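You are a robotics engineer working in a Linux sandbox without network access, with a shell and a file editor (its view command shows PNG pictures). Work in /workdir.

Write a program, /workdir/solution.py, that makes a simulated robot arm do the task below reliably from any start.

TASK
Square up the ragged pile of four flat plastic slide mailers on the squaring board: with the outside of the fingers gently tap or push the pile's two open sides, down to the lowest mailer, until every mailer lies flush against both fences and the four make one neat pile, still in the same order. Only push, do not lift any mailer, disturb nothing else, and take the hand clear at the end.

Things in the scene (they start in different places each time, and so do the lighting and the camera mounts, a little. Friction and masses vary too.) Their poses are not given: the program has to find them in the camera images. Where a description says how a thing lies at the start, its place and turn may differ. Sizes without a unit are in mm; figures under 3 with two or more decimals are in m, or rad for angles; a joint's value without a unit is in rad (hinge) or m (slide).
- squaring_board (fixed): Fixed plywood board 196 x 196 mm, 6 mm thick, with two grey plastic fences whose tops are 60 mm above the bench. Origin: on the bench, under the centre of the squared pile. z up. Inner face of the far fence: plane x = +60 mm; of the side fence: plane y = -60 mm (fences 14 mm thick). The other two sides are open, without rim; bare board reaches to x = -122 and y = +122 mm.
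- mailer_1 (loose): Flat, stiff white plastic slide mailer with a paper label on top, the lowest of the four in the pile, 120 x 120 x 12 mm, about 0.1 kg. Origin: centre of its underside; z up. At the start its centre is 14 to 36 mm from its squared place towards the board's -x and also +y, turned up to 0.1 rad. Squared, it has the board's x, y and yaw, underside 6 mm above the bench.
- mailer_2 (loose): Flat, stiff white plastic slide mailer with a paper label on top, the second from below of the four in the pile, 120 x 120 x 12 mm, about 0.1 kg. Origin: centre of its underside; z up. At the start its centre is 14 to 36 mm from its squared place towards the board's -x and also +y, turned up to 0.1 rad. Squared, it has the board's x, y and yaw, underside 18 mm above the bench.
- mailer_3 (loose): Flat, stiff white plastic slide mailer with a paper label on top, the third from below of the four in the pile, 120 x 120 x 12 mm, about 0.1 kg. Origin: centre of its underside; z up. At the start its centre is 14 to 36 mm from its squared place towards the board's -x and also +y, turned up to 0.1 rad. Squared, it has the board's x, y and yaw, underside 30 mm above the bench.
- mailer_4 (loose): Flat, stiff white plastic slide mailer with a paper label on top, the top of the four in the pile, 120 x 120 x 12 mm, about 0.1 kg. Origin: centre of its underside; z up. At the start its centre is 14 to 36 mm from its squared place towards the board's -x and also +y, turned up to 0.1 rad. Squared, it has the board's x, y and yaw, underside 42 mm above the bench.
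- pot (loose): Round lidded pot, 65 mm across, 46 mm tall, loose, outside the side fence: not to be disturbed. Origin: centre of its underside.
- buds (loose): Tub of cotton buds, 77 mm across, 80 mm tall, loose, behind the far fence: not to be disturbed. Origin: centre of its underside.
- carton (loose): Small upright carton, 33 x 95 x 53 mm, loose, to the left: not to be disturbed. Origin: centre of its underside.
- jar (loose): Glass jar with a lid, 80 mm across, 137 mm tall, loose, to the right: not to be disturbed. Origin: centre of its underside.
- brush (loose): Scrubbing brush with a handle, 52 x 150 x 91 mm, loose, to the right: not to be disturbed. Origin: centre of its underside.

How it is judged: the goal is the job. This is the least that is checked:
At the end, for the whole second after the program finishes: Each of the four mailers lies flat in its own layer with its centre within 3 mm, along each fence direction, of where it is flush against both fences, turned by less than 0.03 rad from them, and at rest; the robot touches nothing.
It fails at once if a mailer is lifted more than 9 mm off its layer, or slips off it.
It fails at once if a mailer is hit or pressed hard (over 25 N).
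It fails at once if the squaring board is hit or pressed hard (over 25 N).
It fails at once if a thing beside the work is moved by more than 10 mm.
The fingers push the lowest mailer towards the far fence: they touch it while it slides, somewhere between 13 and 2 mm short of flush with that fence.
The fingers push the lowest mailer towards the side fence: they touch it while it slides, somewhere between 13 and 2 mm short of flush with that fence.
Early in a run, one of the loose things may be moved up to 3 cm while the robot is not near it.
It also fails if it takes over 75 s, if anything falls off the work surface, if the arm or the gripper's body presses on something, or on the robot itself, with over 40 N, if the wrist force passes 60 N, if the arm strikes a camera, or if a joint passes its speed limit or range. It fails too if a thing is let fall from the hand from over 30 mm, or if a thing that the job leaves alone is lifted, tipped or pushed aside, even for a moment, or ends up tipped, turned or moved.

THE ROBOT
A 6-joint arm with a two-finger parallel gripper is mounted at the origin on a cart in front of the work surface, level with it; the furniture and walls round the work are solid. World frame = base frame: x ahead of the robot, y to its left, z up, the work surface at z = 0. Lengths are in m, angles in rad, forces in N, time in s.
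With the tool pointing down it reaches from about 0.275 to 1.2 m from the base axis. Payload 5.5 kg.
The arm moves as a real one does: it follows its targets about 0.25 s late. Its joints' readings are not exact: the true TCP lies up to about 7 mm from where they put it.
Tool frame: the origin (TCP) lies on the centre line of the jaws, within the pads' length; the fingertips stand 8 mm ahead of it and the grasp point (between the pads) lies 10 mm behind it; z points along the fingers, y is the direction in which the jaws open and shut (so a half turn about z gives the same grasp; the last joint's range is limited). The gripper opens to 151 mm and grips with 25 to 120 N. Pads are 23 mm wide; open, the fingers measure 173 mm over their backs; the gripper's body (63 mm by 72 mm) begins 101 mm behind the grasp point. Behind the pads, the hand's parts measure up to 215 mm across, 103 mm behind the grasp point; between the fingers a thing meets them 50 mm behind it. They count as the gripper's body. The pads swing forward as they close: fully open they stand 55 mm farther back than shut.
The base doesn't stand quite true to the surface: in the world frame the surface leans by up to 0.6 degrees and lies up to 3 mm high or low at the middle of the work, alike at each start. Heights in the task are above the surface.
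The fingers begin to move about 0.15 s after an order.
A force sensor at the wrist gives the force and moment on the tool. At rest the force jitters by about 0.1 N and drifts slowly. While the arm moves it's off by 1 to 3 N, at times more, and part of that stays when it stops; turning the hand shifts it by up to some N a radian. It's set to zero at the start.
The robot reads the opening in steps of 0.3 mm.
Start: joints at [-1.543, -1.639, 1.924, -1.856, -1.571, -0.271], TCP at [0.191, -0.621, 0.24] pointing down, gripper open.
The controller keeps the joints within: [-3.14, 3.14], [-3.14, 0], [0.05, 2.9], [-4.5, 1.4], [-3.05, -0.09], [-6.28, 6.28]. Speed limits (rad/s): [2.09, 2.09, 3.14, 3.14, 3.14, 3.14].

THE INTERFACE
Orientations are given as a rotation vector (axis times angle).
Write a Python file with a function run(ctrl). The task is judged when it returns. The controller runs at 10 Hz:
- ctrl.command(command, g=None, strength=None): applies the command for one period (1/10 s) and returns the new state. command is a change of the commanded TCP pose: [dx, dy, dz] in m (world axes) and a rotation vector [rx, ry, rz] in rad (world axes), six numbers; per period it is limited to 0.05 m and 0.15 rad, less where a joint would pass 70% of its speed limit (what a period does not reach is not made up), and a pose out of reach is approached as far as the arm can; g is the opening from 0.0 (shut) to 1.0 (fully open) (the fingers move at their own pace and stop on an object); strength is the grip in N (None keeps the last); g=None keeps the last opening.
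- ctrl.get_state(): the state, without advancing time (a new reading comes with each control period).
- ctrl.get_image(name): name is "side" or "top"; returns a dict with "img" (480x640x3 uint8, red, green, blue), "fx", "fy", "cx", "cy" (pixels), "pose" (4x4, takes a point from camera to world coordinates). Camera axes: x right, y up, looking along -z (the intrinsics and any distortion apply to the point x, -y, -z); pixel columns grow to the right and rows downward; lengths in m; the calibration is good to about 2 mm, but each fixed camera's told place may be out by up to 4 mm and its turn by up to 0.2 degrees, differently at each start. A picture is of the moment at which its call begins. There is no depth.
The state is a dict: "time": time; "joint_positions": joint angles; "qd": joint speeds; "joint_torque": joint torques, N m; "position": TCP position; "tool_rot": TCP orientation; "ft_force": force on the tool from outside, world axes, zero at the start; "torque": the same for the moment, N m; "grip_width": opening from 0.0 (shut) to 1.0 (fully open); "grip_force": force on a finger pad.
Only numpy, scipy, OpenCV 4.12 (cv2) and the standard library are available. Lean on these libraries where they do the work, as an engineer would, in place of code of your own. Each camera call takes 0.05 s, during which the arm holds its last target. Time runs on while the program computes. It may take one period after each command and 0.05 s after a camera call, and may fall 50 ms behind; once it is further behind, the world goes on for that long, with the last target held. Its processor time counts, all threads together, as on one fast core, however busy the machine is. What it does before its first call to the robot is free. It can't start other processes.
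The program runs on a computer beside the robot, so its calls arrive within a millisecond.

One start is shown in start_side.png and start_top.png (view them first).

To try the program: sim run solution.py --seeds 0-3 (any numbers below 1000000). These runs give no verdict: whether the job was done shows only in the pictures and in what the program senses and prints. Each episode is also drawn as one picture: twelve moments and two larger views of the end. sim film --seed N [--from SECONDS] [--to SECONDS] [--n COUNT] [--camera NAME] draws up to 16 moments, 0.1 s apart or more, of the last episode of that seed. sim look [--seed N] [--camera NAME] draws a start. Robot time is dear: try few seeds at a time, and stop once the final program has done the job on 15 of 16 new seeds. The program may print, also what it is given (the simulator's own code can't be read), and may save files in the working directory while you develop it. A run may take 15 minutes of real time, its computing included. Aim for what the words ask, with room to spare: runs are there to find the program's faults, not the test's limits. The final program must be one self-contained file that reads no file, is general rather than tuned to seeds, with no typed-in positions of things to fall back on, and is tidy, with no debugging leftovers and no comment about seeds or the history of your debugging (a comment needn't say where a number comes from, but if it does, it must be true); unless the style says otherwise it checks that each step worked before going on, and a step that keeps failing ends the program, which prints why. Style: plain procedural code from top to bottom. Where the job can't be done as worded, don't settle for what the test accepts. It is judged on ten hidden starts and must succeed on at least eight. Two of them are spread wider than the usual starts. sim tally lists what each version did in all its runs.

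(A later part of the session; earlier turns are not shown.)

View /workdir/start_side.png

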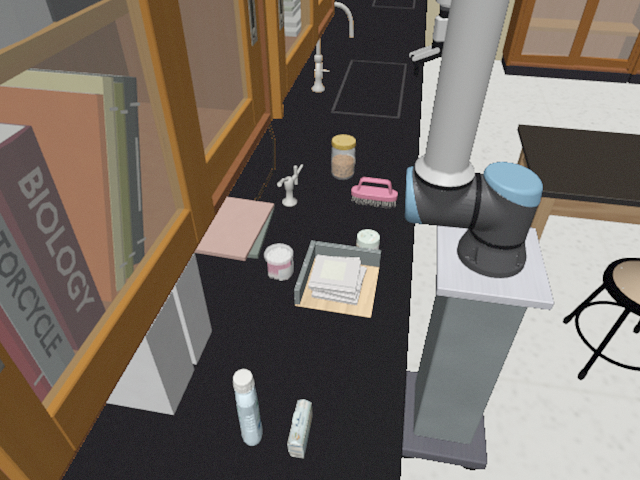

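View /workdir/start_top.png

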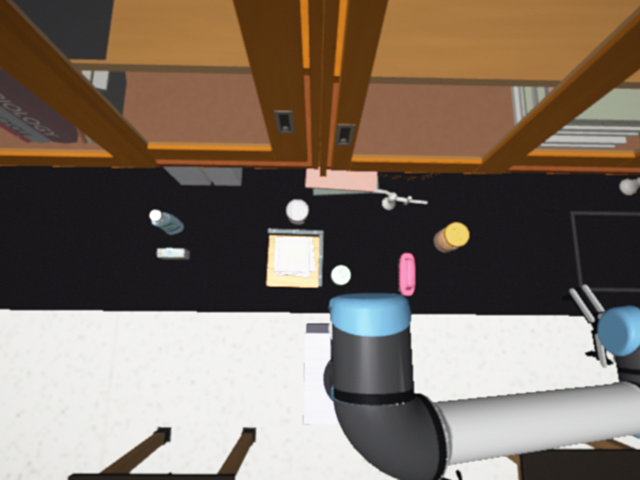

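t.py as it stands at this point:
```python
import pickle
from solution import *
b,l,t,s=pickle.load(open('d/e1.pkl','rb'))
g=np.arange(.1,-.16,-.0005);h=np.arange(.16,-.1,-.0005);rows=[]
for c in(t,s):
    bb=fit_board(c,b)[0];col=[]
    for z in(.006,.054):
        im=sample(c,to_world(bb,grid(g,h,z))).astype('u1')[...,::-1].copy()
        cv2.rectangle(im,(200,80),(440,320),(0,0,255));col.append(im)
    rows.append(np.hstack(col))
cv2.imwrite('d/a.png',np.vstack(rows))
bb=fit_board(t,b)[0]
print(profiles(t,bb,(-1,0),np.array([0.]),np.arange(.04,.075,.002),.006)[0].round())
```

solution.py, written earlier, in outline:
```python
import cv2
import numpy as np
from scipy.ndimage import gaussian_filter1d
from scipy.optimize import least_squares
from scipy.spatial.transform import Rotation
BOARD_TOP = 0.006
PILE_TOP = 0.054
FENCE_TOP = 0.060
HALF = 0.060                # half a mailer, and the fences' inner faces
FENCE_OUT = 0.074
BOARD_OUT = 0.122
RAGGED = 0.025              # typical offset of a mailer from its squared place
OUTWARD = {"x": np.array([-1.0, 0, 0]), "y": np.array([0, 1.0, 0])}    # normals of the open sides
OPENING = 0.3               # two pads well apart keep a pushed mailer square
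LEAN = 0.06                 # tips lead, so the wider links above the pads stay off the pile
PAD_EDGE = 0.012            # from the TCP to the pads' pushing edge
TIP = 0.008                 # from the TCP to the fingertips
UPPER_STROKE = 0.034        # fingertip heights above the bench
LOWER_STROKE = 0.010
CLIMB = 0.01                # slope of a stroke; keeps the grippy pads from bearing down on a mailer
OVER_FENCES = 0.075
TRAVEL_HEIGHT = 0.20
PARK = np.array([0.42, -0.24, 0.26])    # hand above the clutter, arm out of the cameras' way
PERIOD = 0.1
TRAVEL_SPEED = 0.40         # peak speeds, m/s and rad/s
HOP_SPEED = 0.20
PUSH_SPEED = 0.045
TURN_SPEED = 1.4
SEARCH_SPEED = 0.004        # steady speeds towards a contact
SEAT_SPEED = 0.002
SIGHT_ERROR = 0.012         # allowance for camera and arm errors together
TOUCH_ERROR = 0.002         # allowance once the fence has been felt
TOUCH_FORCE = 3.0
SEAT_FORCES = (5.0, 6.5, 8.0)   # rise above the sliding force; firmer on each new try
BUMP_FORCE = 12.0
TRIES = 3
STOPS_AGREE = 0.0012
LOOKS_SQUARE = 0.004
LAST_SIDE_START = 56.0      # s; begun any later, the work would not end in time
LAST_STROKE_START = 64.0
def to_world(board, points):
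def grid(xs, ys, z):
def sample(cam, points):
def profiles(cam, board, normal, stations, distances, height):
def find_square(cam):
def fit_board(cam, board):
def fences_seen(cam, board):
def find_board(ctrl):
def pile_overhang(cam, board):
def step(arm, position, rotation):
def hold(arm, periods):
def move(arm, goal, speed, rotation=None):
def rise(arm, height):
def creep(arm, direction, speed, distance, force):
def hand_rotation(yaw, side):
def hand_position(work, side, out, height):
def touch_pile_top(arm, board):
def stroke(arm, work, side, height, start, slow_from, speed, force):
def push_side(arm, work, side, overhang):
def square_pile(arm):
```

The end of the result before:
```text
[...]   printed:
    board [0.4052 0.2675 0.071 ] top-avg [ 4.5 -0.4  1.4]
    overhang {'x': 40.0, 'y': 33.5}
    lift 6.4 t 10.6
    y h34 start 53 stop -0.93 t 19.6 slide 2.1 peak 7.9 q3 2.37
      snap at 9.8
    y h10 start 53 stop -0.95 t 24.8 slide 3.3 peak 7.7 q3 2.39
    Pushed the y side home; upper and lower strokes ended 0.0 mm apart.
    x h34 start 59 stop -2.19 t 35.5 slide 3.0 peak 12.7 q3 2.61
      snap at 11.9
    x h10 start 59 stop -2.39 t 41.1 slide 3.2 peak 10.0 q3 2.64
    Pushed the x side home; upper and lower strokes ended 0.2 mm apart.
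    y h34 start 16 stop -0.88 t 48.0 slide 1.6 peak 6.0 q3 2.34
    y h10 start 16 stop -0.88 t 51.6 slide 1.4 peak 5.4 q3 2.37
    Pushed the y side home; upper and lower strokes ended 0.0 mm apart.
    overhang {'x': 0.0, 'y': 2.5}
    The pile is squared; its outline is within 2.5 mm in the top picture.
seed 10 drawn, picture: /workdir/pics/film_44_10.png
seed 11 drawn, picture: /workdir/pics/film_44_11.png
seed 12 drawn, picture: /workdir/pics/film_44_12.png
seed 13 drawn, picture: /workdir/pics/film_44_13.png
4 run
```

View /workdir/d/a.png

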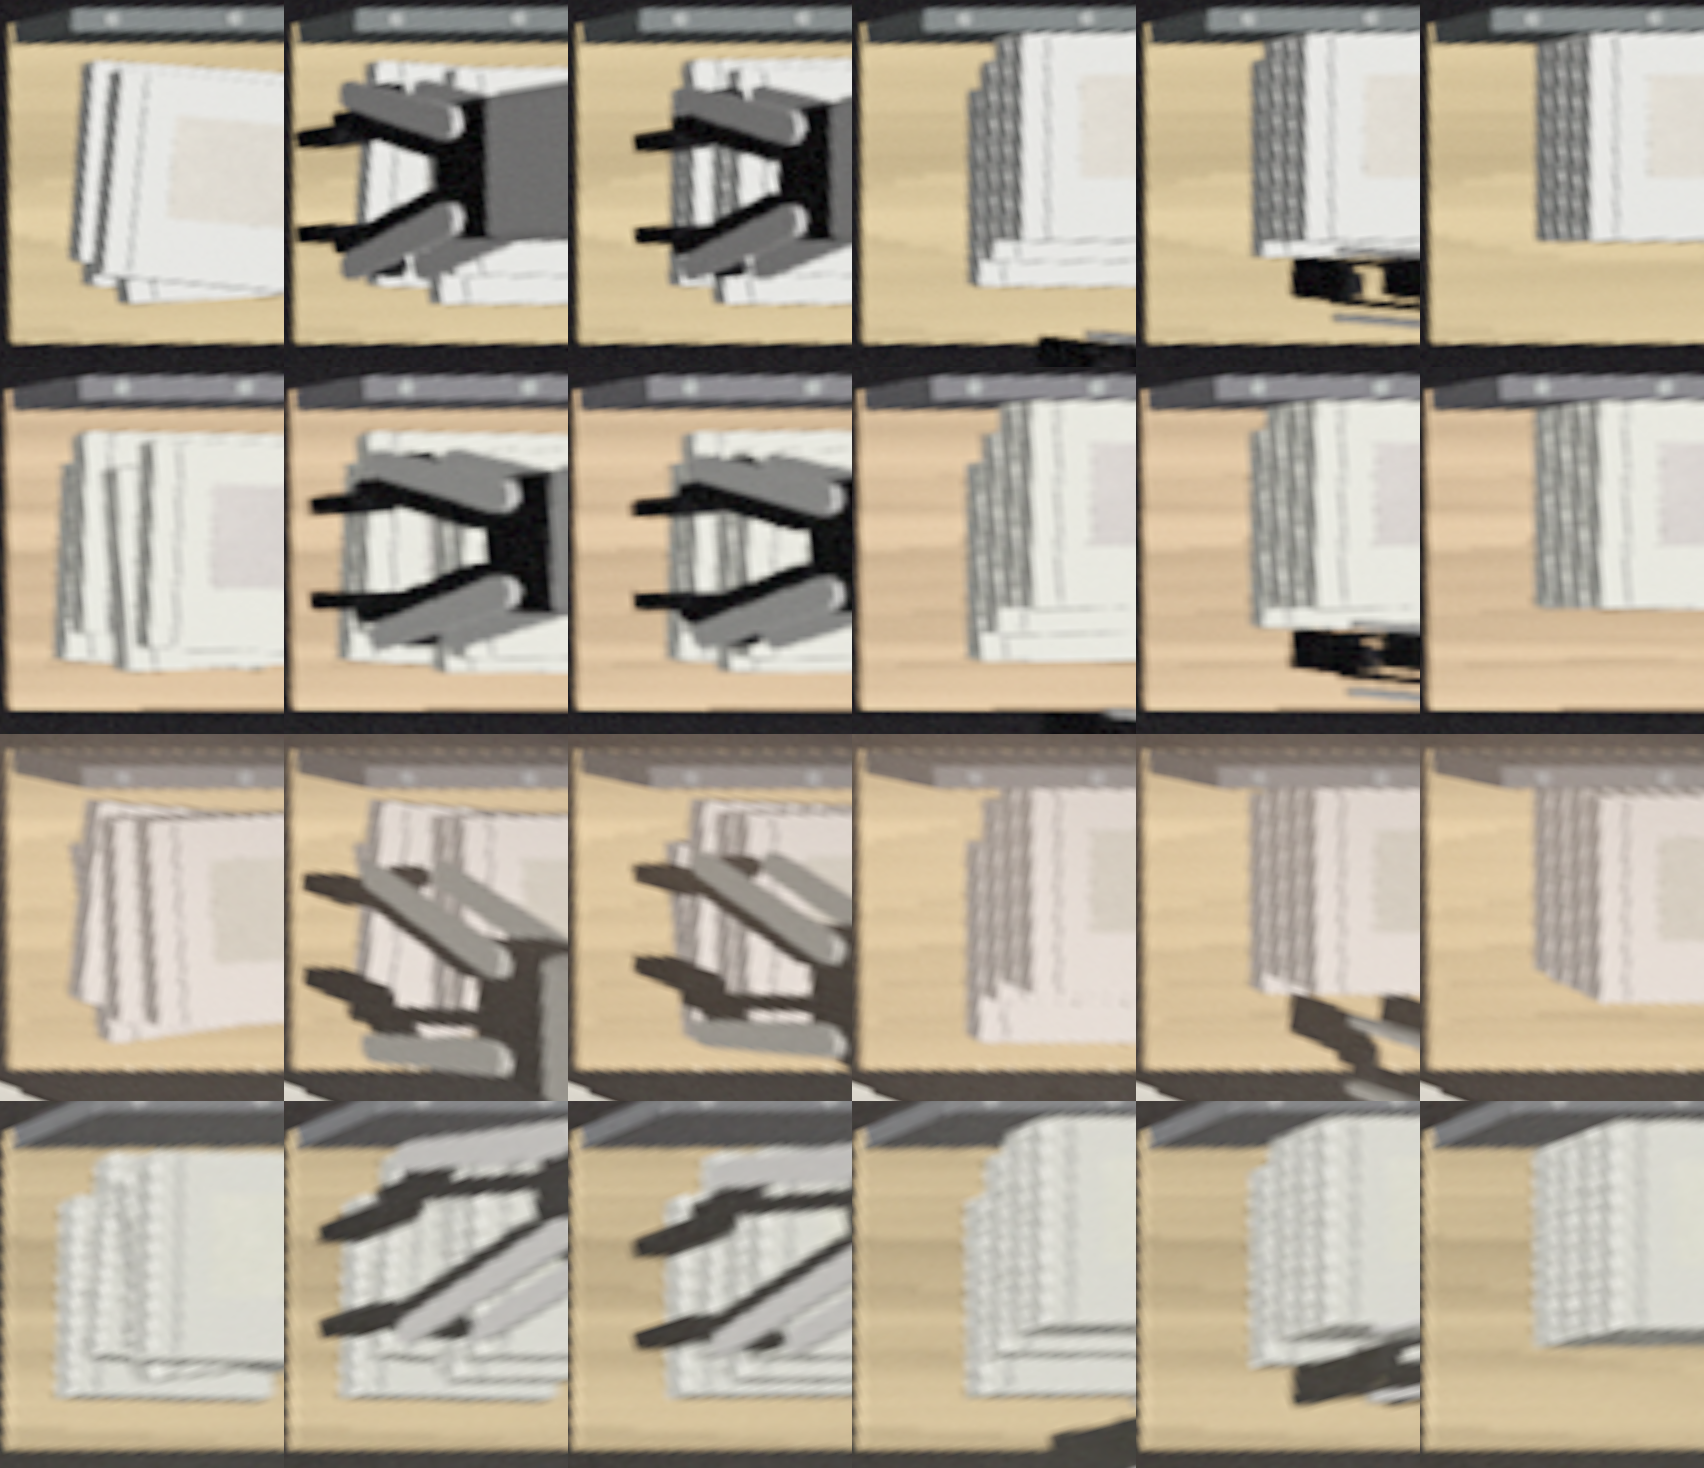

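```bash
cd /workdir; cat > t.py <<'E'
import pickle,glob,sys
from solution import *
g=np.arange(.095,-.115,-.0005);h=np.arange(.125,-.085,-.0005)
f=sorted(glob.glob('d/r*.pkl'))[-2]
rec,log,imgs=pickle.load(open(f,'rb'));b=rec['board'][0];print(b);bb=fit_board(imgs[1][1],b)[0]
cs=[c for n,c in imgs if n in('stroke','mid')][3:]+[imgs[-1][1]]
t=[sample(c,to_world(bb,grid(g,h,.054))).astype('u1')[...,::-1].copy() for c in cs]
c=imgs[-2][1];bt=fit_board(c,b)[0]
t+=[sample(c,to_world(bt,grid(g,h,z))).astype('u1')[...,::-1].copy() for z in(.054,.006)]
for im in t:
    for p in((130,70),(370,70),(130,310),(370,310)):cv2.drawMarker(im,p,(0,0,255),markerSize=12)
cv2.imwrite('d/a.png',np.vstack([np.hstack(t[:4]),np.hstack(t[4:8])]))
k=rec['strokes'][3][4]-16;e=rec['strokes'][4][4]
for p,s in log[k:e]:print(round(s['time'],1),(to_world((0,0,-b[2]),s['position']-[b[0],b[1],0])*1000).round(1),to_world((0,0,-b[2]),s['ft_force']).round(1))
E
python3 t.py
```

View /workdir/d/a.png

```text
[0.386701   0.27535382 0.38894341]
41.0 [-70.7   0.   16.1] [-2.  -0.1 -1.3]
41.1 [-70.6   0.1  16.1] [-2.5 -0.3 -0.7]
41.2 [-70.5   0.1  16. ] [-4.   0.3  0.5]
41.3 [-70.3   0.1  16. ] [-5.8  0.5  2.6]
41.4 [-70.3   0.1  16. ] [-6.5  0.4  3.3]
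41.5 [-70.7   0.1  16.1] [-0.5 -0.6 -0.1]
41.6 [-71.3   0.1  16.1] [-0.5 -0.5 -0.1]
41.7 [-72.    0.1  16.1] [-0.2 -0.7 -0.4]
41.8 [-74.4   0.1  16.1] [ 0.7 -0.9 -0.3]
41.9 [-81.3  -0.   16.2] [ 0.4 -0.8 -0.7]
42.0 [-93.1  -0.1  16.5] [ 0.9 -1.4  0.8]
42.1 [-106.9   -0.2   16.6] [-0.   0.7  1.2]
42.2 [-1.184e+02 -1.000e-01  1.650e+01] [-0.7 -0.2  0. ]
42.3 [-1.256e+02 -1.000e-01  1.610e+01] [-0.4 -0.3  0.2]
42.4 [-129.4   -0.    15.9] [-0.7 -0.3 -0.5]
42.5 [-131.3   -0.    15.8] [-0.6 -0.4  0. ]
42.6 [-132.5   -0.    15.8] [ 0.  -0.2 -0.3]
42.7 [-132.9    0.    17.4] [-0.3 -0.4 -0.7]
42.8 [-133.     0.    22.6] [-0.5 -0.6 -0.9]
42.9 [-132.8   -0.    32.3] [-0.6  0.5 -0.8]
43.0 [-1.325e+02 -1.000e-01  4.500e+01] [-0.1 -0.1  0.5]
43.1 [-132.3   -0.2   58.2] [-1.1  0.6 -0.1]
43.2 [-132.3   -0.2   68.5] [0.1 0.1 0.7]
43.3 [-1.325e+02 -1.000e-01  7.490e+01] [ 0.1 -0.1  0.5]
43.4 [-1.327e+02 -1.000e-01  7.820e+01] [-0.4 -0.1  0.3]
43.5 [-132.8   -0.    79.8] [-0.4 -0.4 -0.2]
43.6 [-132.9    0.    80.6] [-0.6 -0.3  0.1]
43.7 [-132.6    0.3   81. ] [-0.2 -1.  -0.2]
43.8 [-131.3    1.1   81.1] [-1.  -0.9  0.3]
43.9 [-128.7    2.7   81.3] [-0.3 -0.2 -0.3]
44.0 [-124.5    5.3   81.4] [-1.7  0.8  0. ]
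44.1 [-118.8    8.9   81.5] [-0.2 -0.6 -0.8]
44.2 [-111.6   13.4   81.6] [-1.2 -0.9  0.7]
44.3 [-103.2   18.7   81.8] [-1.9 -1.1  0.3]
44.4 [-93.7  24.8  81.9] [-2.9 -2.1  1.6]
44.5 [-83.4  31.3  82. ] [-0.2 -0.3 -1.3]
44.6 [-72.8  38.2  82.1] [ 2.3 -0.5  2. ]
44.7 [-61.9  45.2  82.1] [-0.3 -2.4  1.4]
44.8 [-51.3  52.1  82.1] [ 1.3 -0.4  0.6]
44.9 [-41.2  58.7  82. ] [ 0.9 -0.8 -0.6]
45.0 [-31.9  64.8  81.8] [-0.3 -0.2  0.2]
45.1 [-23.8  70.1  81.7] [0.9 0.1 0. ]
45.2 [-17.   74.6  81.6] [-1.1  0.1 -0.4]
45.3 [-11.8  78.   81.4] [-0.4  0.2 -0.1]
45.4 [-8.3 80.3 81.3] [ 0.5 -0.1  0.3]
45.5 [-6.3 81.7 81.3] [-0.2 -0.   0.6]
45.6 [-5.3 82.4 81. ] [-0.1  0.   0.7]
45.7 [-4.6 82.7 78.9] [-0.8 -0.2  0.8]
45.8 [-4.2 82.9 72.4] [-0.   0.4  1. ]
45.9 [-4.1 83.  62.4] [-0.1  0.8  0.1]
46.0 [-4.2 83.  52.9] [-0.5  0.4  0.1]
46.1 [-4.4 83.  46.6] [-0.1 -0.7 -0.8]
46.2 [-4.4 83.  43.3] [-0.3 -0.3 -0.1]
46.3 [-4.4 83.  41.7] [-0.2 -0.8  0.3]
46.4 [-4.4 82.9 40.9] [-0.  -0.2  0.4]
46.5 [-4.4 82.6 40.5] [-0.  -0.4  0.3]
46.6 [-4.3 81.4 40.4] [-0.1 -0.1 -0.1]
46.7 [-4.3 79.1 40.3] [-0.1 -0.7  0.3]
46.8 [-4.3 76.2 40.3] [ 0.2 -0.8 -0. ]
46.9 [-4.3 73.3 40.3] [ 0.1 -0.5  0.3]
47.0 [-4.3 70.9 40.3] [ 0.  -0.4  0.1]
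47.1 [-4.3 69.5 40.3] [-0.  -0.2 -0.3]
47.2 [-4.3 68.7 40.3] [-0.2  0.2 -0.2]
47.3 [-4.3 68.2 40.3] [-0.5  0.   0.1]
47.4 [-4.3 67.8 40.3] [-0.1  0.1 -0. ]
47.5 [-4.4 67.6 40.3] [-0.3  0.8 -0.2]
47.6 [-4.4 67.3 40.3] [-0.4  0.8 -0.1]
47.7 [-4.4 67.1 40.3] [-0.6  0.6  0.3]
47.8 [-4.4 66.9 40.3] [-0.4  0.8  0.1]
47.9 [-4.4 66.7 40.3] [-0.7  0.7  0.2]
48.0 [-4.3 66.5 40.4] [-0.5  1.1 -0. ]
48.1 [-4.3 66.4 40.4] [ 0.1  2.2 -0.7]
48.2 [-4.3 66.3 40.4] [ 0.5  3.5 -1. ]
48.3 [-4.3 66.2 40.4] [ 0.6  5.2 -0.9]
48.4 [-4.3 66.2 40.4] [ 0.8  5.3 -0.9]
48.5 [-4.3 66.6 40.4] [-0.   0.4 -0.1]
48.6 [-4.3 67.3 40.4] [-0.4 -0.1 -0.2]
48.7 [-4.3 67.8 40.4] [-0.4 -0.5 -0.3]
48.8 [-4.3 69.4 40.4] [-0.5 -0.8 -0.2]
48.9 [-4.3 72.9 40.3] [-0.3 -0.   0.1]
49.0 [-4.3 76.9 40.3] [0.5 0.4 0.1]
49.1 [-4.3 79.8 40.2] [-0.3  0.2 -0.1]
49.2 [-4.3 81.4 40.2] [-0.5 -0.3 -0.1]
```

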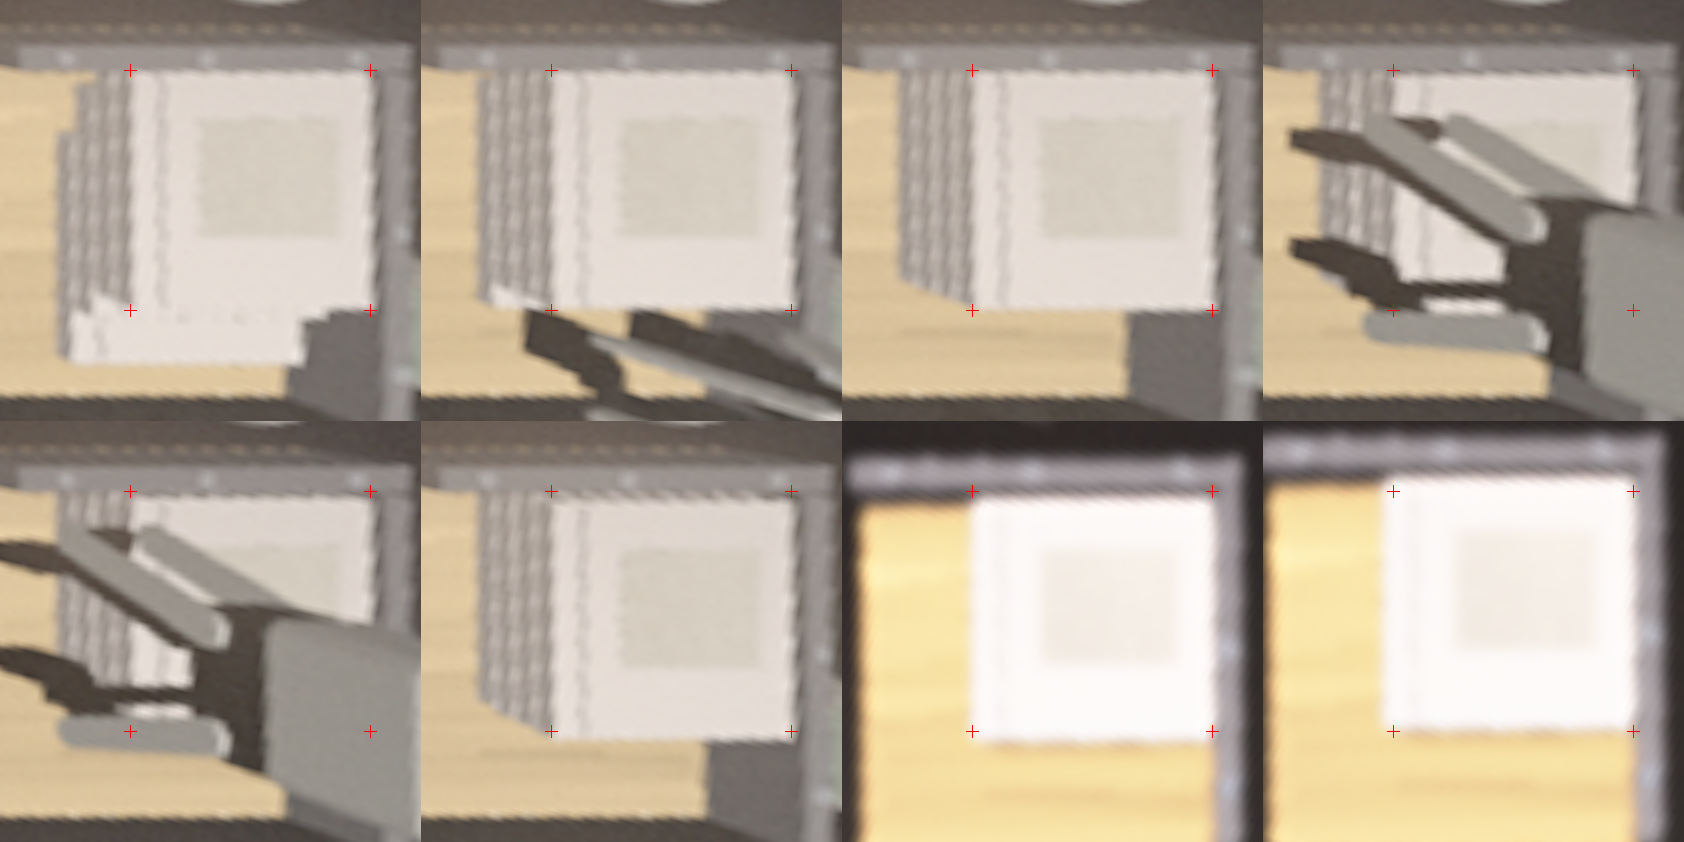

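```bash
cd /workdir; cat > t.py <<'E'
import pickle,glob,sys
from solution import *
np.set_printoptions(suppress=True)
f=sorted(glob.glob('d/r*.pkl'))[-2]
rec,log,imgs=pickle.load(open(f,'rb'));b=rec['board'][0]
k=rec['strokes'][5][3];e=rec['strokes'][5][4]+6
for p,s in log[k:e]:print(round(s['time'],1),(to_world((0,0,-b[2]),s['position']-[b[0],b[1],0])*1000).round(1),to_world((0,0,-b[2]),s['ft_force']).round(1),s['torque'].round(2),round(s['grip_width'],3),round(s['grip_force'],2))
E
python3 t.py; sim film --seed 10 --from 49 --to 53.5 --n 16 --camera top
```

```text
49.4 [-4.3 82.5 40. ] [-0.5 -0.4  0.4] [0.23 0.06 0.01] 0.3 0.0
49.5 [-4.2 82.8 38. ] [ 0.2 -0.   0.8] [0.21 0.06 0.01] 0.3 0.0
49.6 [-4.1 82.9 32.4] [ 0.3 -0.   1.4] [0.21 0.06 0.01] 0.3 0.0
49.7 [-4.2 83.  25.9] [0.1 0.  0.2] [0.21 0.06 0.01] 0.3 0.0
49.8 [-4.4 83.  21.2] [-0.3 -0.3  0.2] [ 0.21  0.07 -0.01] 0.3 0.0
49.9 [-4.4 83.  18.6] [-0.1  0.1  0.3] [ 0.2   0.07 -0.01] 0.3 0.0
50.0 [-4.4 82.9 17.3] [-0.1  0.7 -0.2] [ 0.21  0.06 -0.01] 0.3 0.0
50.1 [-4.4 82.5 16.7] [ 0.1  0.5 -0.2] [ 0.22  0.07 -0.02] 0.3 0.0
50.2 [-4.4 81.4 16.4] [-0.4  0.  -0.3] [0.22 0.06 0.01] 0.3 0.0
50.3 [-4.4 79.2 16.3] [-0.1  0.2  0.2] [0.22 0.06 0.  ] 0.3 0.0
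50.4 [-4.4 76.3 16.3] [-0.5 -0.1 -0. ] [0.2  0.06 0.02] 0.3 0.0
50.5 [-4.3 73.4 16.3] [-0.3  0.1  0.7] [0.18 0.05 0.  ] 0.3 0.0
50.6 [-4.3 71.1 16.3] [-0.1  0.5  0.3] [ 0.17  0.05 -0.01] 0.3 0.0
50.7 [-4.4 69.7 16.3] [-0.2 -0.1  0.1] [0.19 0.07 0.  ] 0.3 0.0
50.8 [-4.3 68.8 16.3] [-0.  -0.4 -0.1] [0.2  0.05 0.02] 0.3 0.0
50.9 [-4.4 68.3 16.3] [-0.2 -0.1  0.1] [0.21 0.06 0.01] 0.3 0.0
51.0 [-4.3 68.  16.3] [-0.4 -0.4 -0.1] [0.21 0.04 0.01] 0.3 0.0
51.1 [-4.3 67.7 16.3] [-0.4 -0.3 -0. ] [0.2  0.04 0.02] 0.3 0.0
51.2 [-4.4 67.5 16.3] [-0.4 -0.3 -0.2] [0.21 0.05 0.01] 0.3 0.0
51.3 [-4.4 67.3 16.3] [-0.6 -0.3 -0.1] [0.21 0.04 0.02] 0.3 0.0
51.4 [-4.3 67.1 16.3] [-0.6 -0.1  0. ] [0.28 0.08 0.01] 0.3 0.1
51.5 [-4.4 66.9 16.3] [-0.5  0.8  0.2] [ 0.48  0.24 -0.02] 0.3 0.42
51.6 [-4.4 66.7 16.3] [-0.6  0.6  0. ] [ 0.5   0.26 -0.03] 0.3 0.45
51.7 [-4.4 66.6 16.3] [-0.5  1.3  0.2] [ 0.65  0.34 -0.04] 0.3 0.67
51.8 [-4.4 66.4 16.3] [-0.8  1.4  0.3] [ 0.75  0.44 -0.05] 0.3 0.83
51.9 [-4.4 66.3 16.3] [-0.8  2.7  0.5] [ 1.13  0.58 -0.07] 0.3 1.36
52.0 [-4.4 66.2 16.3] [-0.4  4.   0.1] [ 1.71  0.66 -0.09] 0.3 2.07
52.1 [-4.4 66.1 16.3] [ 0.1  5.6 -0.3] [ 2.34  0.8  -0.11] 0.3 2.86
52.2 [-4.4 66.1 16.3] [ 0.1  5.6 -0.2] [ 2.36  0.8  -0.11] 0.3 2.9
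52.3 [-4.3 66.5 16.4] [-0.  -0.1  0.2] [ 0.35  0.07 -0.  ] 0.3 0.18
52.4 [-4.3 67.1 16.4] [-0.1 -0.3  0.3] [0.22 0.06 0.02] 0.3 0.0
52.5 [-4.4 67.7 16.4] [-0.1 -0.7 -0.2] [0.19 0.05 0.02] 0.3 0.0
52.6 [-4.3 69.3 16.3] [-0.2 -0.8  0.1] [0.14 0.03 0.02] 0.3 0.0
52.7 [-4.3 72.8 16.3] [ 0.6  0.  -0.1] [0.19 0.06 0.01] 0.3 0.0
52.8 [-4.3 76.9 16.3] [-0.3  1.  -0. ] [0.25 0.08 0.01] 0.3 0.0
52.9 [-4.3 79.8 16.2] [-0.5 -0.2  0.5] [0.25 0.08 0.01] 0.3 0.0
53.0 [-4.3 81.4 16.2] [ 0.1 -0.3 -0.1] [0.24 0.07 0.01] 0.3 0.0
53.1 [-4.4 82.5 16.2] [0.  0.  0.1] [0.22 0.07 0.  ] 0.3 0.0
53.2 [-4.4 82.7 17. ] [ 0.2 -0.1  0. ] [0.22 0.05 0.  ] 0.3 0.0
53.3 [-4.5 82.9 19.6] [-0.2 -0.1 -0.9] [0.2  0.05 0.  ] 0.3 0.0
53.4 [-4.5 82.9 24.9] [-0.4  0.2 -0.8] [0.21 0.06 0.  ] 0.3 0.0
53.5 [-4.4 83.  33.3] [-0.4  0.5 -1. ] [0.21 0.05 0.02] 0.3 0.0
53.6 [-4.2 83.  44.7] [ 0.4 -0.3 -1.2] [0.21 0.05 0.01] 0.3 0.0
picture: /workdir/pics/part_0_10.png
```

```bash
cd /workdir; python3 - <<'E'
import cv2,numpy as np
im=cv2.imread('pics/part_0_10.png');print(im.shape)
E
sim film --seed 10 --from 49 --to 53.5 --n 16 --camera side; ls -t pics | head -3
```

View /workdir/pics/part_0_10.png

```text
(900, 1200, 3)
picture: /workdir/pics/part_1_10.png
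part_1_10.png
part_0_10.png
film_44_13.png
```

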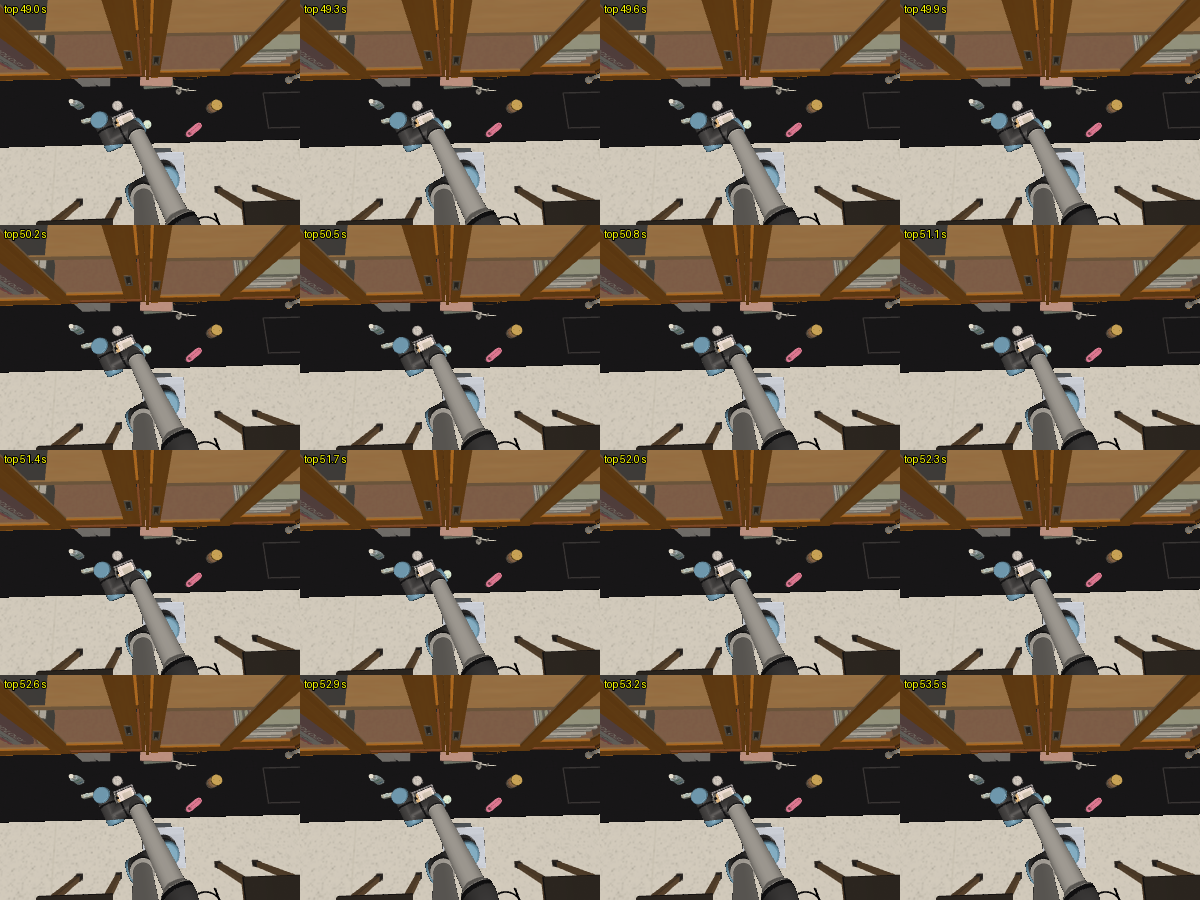

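```bash
cd /workdir; python3 - <<'E'
import cv2,numpy as np
out=[]
for f,(x,y) in(('pics/part_1_10.png',(138,122)),('pics/part_0_10.png',(105,102))):
  im=cv2.imread(f)
  fr=[im[r*225+y:r*225+y+40,c*300+x:c*300+x+40] for r in range(4) for c in range(4)]
  big=lambda a:cv2.resize(a,(220,220),interpolation=cv2.INTER_NEAREST)
  for k in(0,8):
    out.append(np.hstack([big(a) for a in fr[k:k+8]]))
    out.append(np.hstack([big(cv2.multiply(cv2.absdiff(fr[i],fr[max(i-1,0)]),(6,6,6,6))) for i in range(k,k+8)]))
cv2.imwrite('d/a.png',np.vstack(out))
E
```

View /workdir/d/a.png

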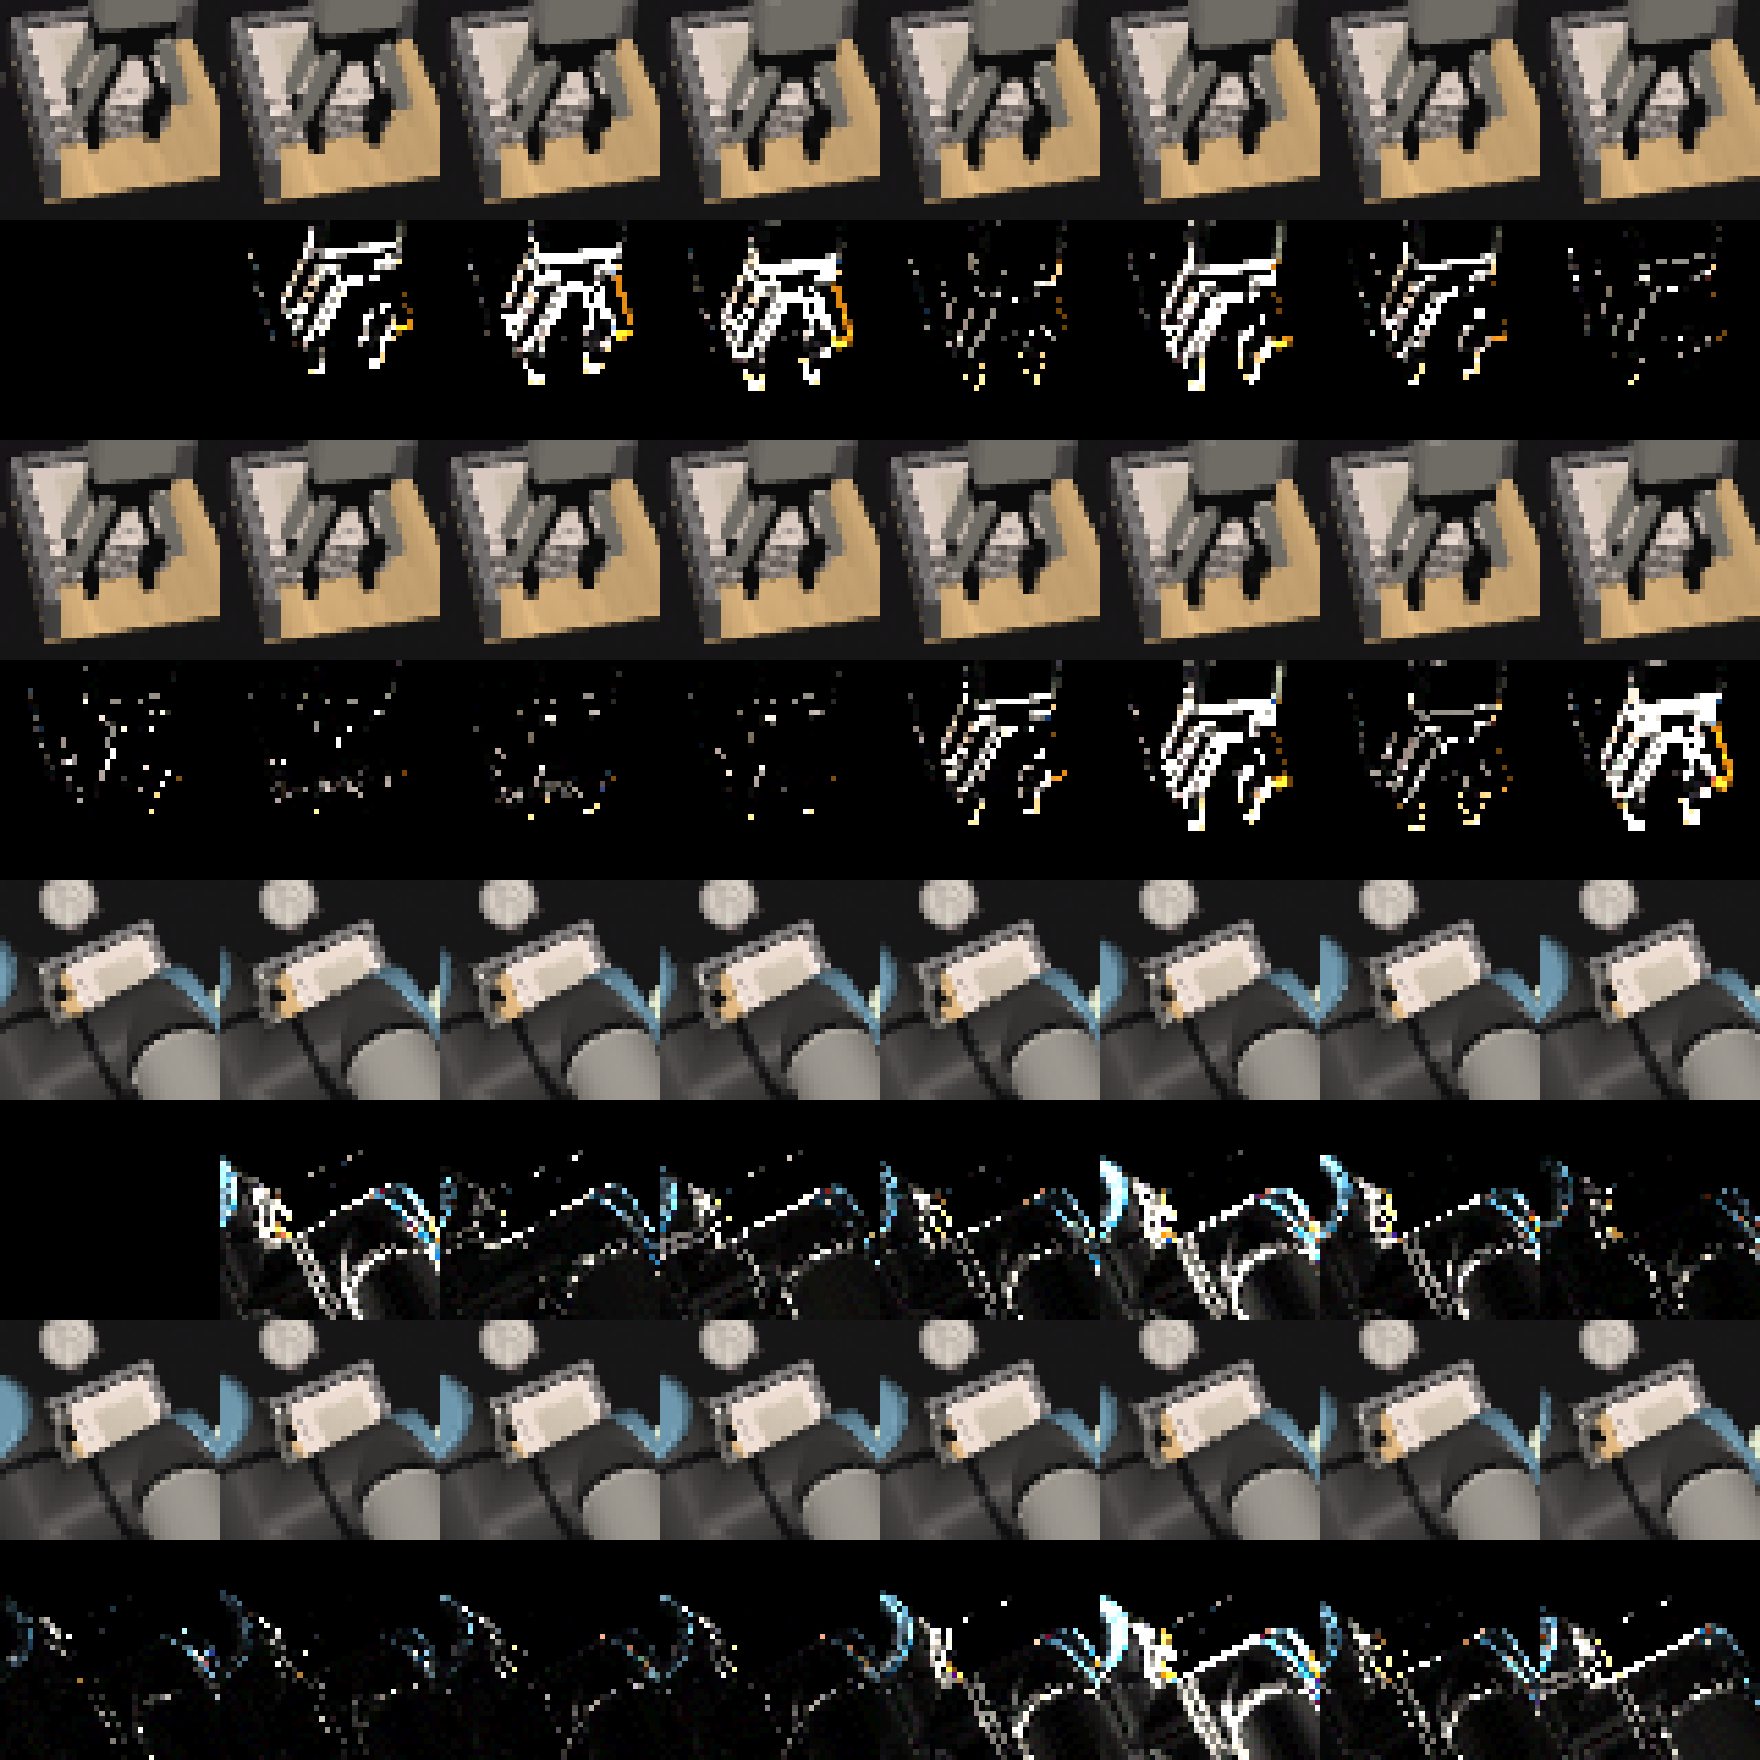

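```bash
cd /workdir; cat > m.py <<'E'
import pickle,glob,sys
from solution import *
np.set_printoptions(suppress=True,linewidth=200)
def edge(c,bb,n,z=.054,reach=.007):
    ac=np.arange(-reach,reach,.00025);st=np.linspace(-.048,.048,9)
    p=profiles(c,bb,n,st,.06+ac,z)[...,2]
    f=-gaussian_filter1d(p,6,axis=1,order=1);o=ac[f.argmax(1)]*1000
    return np.median(o)
N=[(-1,0),(1,0),(0,1),(0,-1)]
for f in sorted(glob.glob('d/r*.pkl'))[-int(sys.argv[1]):]:
    rec,log,imgs=pickle.load(open(f,'rb'));b=rec['board'][0];print(b.round(3))
    for side,h,r,k,e in rec['strokes']:
        n=to_world((0,0,b[2]),OUTWARD[side]);o=np.array([(s['position']-[b[0],b[1],0])@n-.072 for p,s in log[k:e]])*1000-r*1000
        g=np.array([s['grip_force'] for p,s in log[k:e]]);print('  %s%d onset %.1f gmax %.1f'%(side,h*1000,o[np.argmax(g>.05)],g.max()),end=';')
    print()
    ss=[c for n,c in imgs if n=='stroke']
    for nm,c in(('afterx',ss[-3]),('end',imgs[-1][1]),('top',imgs[-2][1])):
        bb=fit_board(c,b)[0];print('   ',nm,np.array([edge(c,bb,n) for n in N]).round(1),end='')
    print()
E
python3 m.py 10
```

```text
[ 0.468  0.177 -0.073]
  y34 onset 32.3 gmax 5.6;  y10 onset 33.1 gmax 4.5;  x34 onset 27.6 gmax 5.5;  x10 onset 18.5 gmax 3.3;  y34 onset 0.5 gmax 3.6;  y10 onset 0.4 gmax 3.6;
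    afterx [-0.2 -0.7 -0.2  1.5]    end [-0.5 -0.5 -0.5  1.3]    top [0.3 1.3 1.  1.5]
[0.466 0.219 0.655]
  y34 onset 33.5 gmax 4.4;  y10 onset 22.0 gmax 4.2;  x34 onset 29.8 gmax 5.1;  x10 onset 23.6 gmax 2.5;  x34 onset 0.3 gmax 5.5;  x10 onset 3.5 gmax 3.5;  y34 onset 0.2 gmax 4.1;  y10 onset 0.2 gmax 3.4;
    afterx [-0.5 -1.2 -0.5  1.3]    end [-0.5 -1.2 -0.5  1.5]    top [0.  0.  0.3 0. ]
[ 0.386  0.255 -0.083]
  y34 onset 32.6 gmax 3.7;  y10 onset 27.2 gmax 4.2;  x34 onset 25.1 gmax 4.6;  x10 onset 19.6 gmax 4.5;  y34 onset 0.5 gmax 3.2;  y10 onset 0.3 gmax 3.1;
    afterx [-0.2 -0.5  0.   1.3]    end [-0.2 -0.5 -0.2  1.5]    top [0.8 0.8 1.5 0.3]
[0.456 0.041 0.344]
  y34 onset 32.0 gmax 4.4;  y10 onset 23.1 gmax 4.2;  x34 onset 34.0 gmax 4.4;  x10 onset 29.8 gmax 4.5;  y34 onset 0.3 gmax 3.1;  y10 onset 0.5 gmax 4.0;
    afterx [ 0.   0.  -0.2  3.8]    end [ 0.   0.  -0.5  3.8]    top [1.3 1.  2.3 1. ]
[0.384 0.327 0.092]
  y34 onset 38.9 gmax 3.7;  y10 onset 38.1 gmax 4.1;  x34 onset 32.5 gmax 3.9;  x10 onset 28.6 gmax 5.7;  y34 onset 0.5 gmax 3.1;  y10 onset 0.3 gmax 3.0;
    afterx [-0.2 -0.5  0.5  0.8]    end [-0.2 -0.5  0.3  0.8]    top [1.  0.5 1.5 0.3]
[0.412 0.218 0.168]
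  y34 onset 40.6 gmax 5.1;  y10 onset 25.8 gmax 4.1;  x34 onset 42.6 gmax 4.4;  x10 onset 18.1 gmax 5.1;  y34 onset 0.9 gmax 3.0;  y10 onset 0.6 gmax 3.0;
    afterx [-0.2 -0.5 -0.5  1.5]    end [-0.2 -0.5 -0.7  1.8]    top [1.  0.3 1.5 0.3]
[0.367 0.369 0.002]
  y34 onset 37.5 gmax 2.9;  y10 onset 36.1 gmax 3.3;  x34 onset 33.8 gmax 5.4;  x10 onset 27.3 gmax 4.3;  y34 onset 2.3 gmax 2.7;  y10 onset 1.5 gmax 2.5;
    afterx [-0.5 -0.2  1.3  0. ]    end [-0.5 -0.2  0.5  0.8]    top [0.3 1.  2.  0.5]
[0.405 0.268 0.071]
  y34 onset 24.8 gmax 4.5;  y10 onset 33.6 gmax 3.9;  x34 onset 37.2 gmax 4.8;  x10 onset 31.3 gmax 3.7;  y34 onset 0.4 gmax 2.8;  y10 onset 0.3 gmax 2.5;
    afterx [-0.2 -0.2 -0.2  2.3]    end [-0.5  0.3 -0.2  2. ]    top [1.  1.3 1.5 0.3]
[0.387 0.275 0.389]
  y34 onset 27.2 gmax 4.0;  y10 onset 35.8 gmax 4.2;  x34 onset 16.4 gmax 4.1;  x10 onset 38.3 gmax 3.0;  y34 onset 1.4 gmax 2.5;  y10 onset 1.0 gmax 2.9;
    afterx [-0.2 -1.   0.   0.8]    end [ 4.  -4.2 -0.2  1.3]    top [ 4.3 -3.2  1.   1. ]
[ 0.456  0.093 -0.125]
  y34 onset 23.4 gmax 4.0;  y10 onset 33.4 gmax 3.0;  x34 onset 23.6 gmax 3.9;  x10 onset 31.0 gmax 3.6;  y34 onset 3.7 gmax 3.3;  y10 onset 1.8 gmax 2.6;
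    afterx [-0.5  0.3  0.8  2.8]    end [ 2.  -1.7 -1.   3.8]    top [ 2.5 -2.   1.3  0.3]
```

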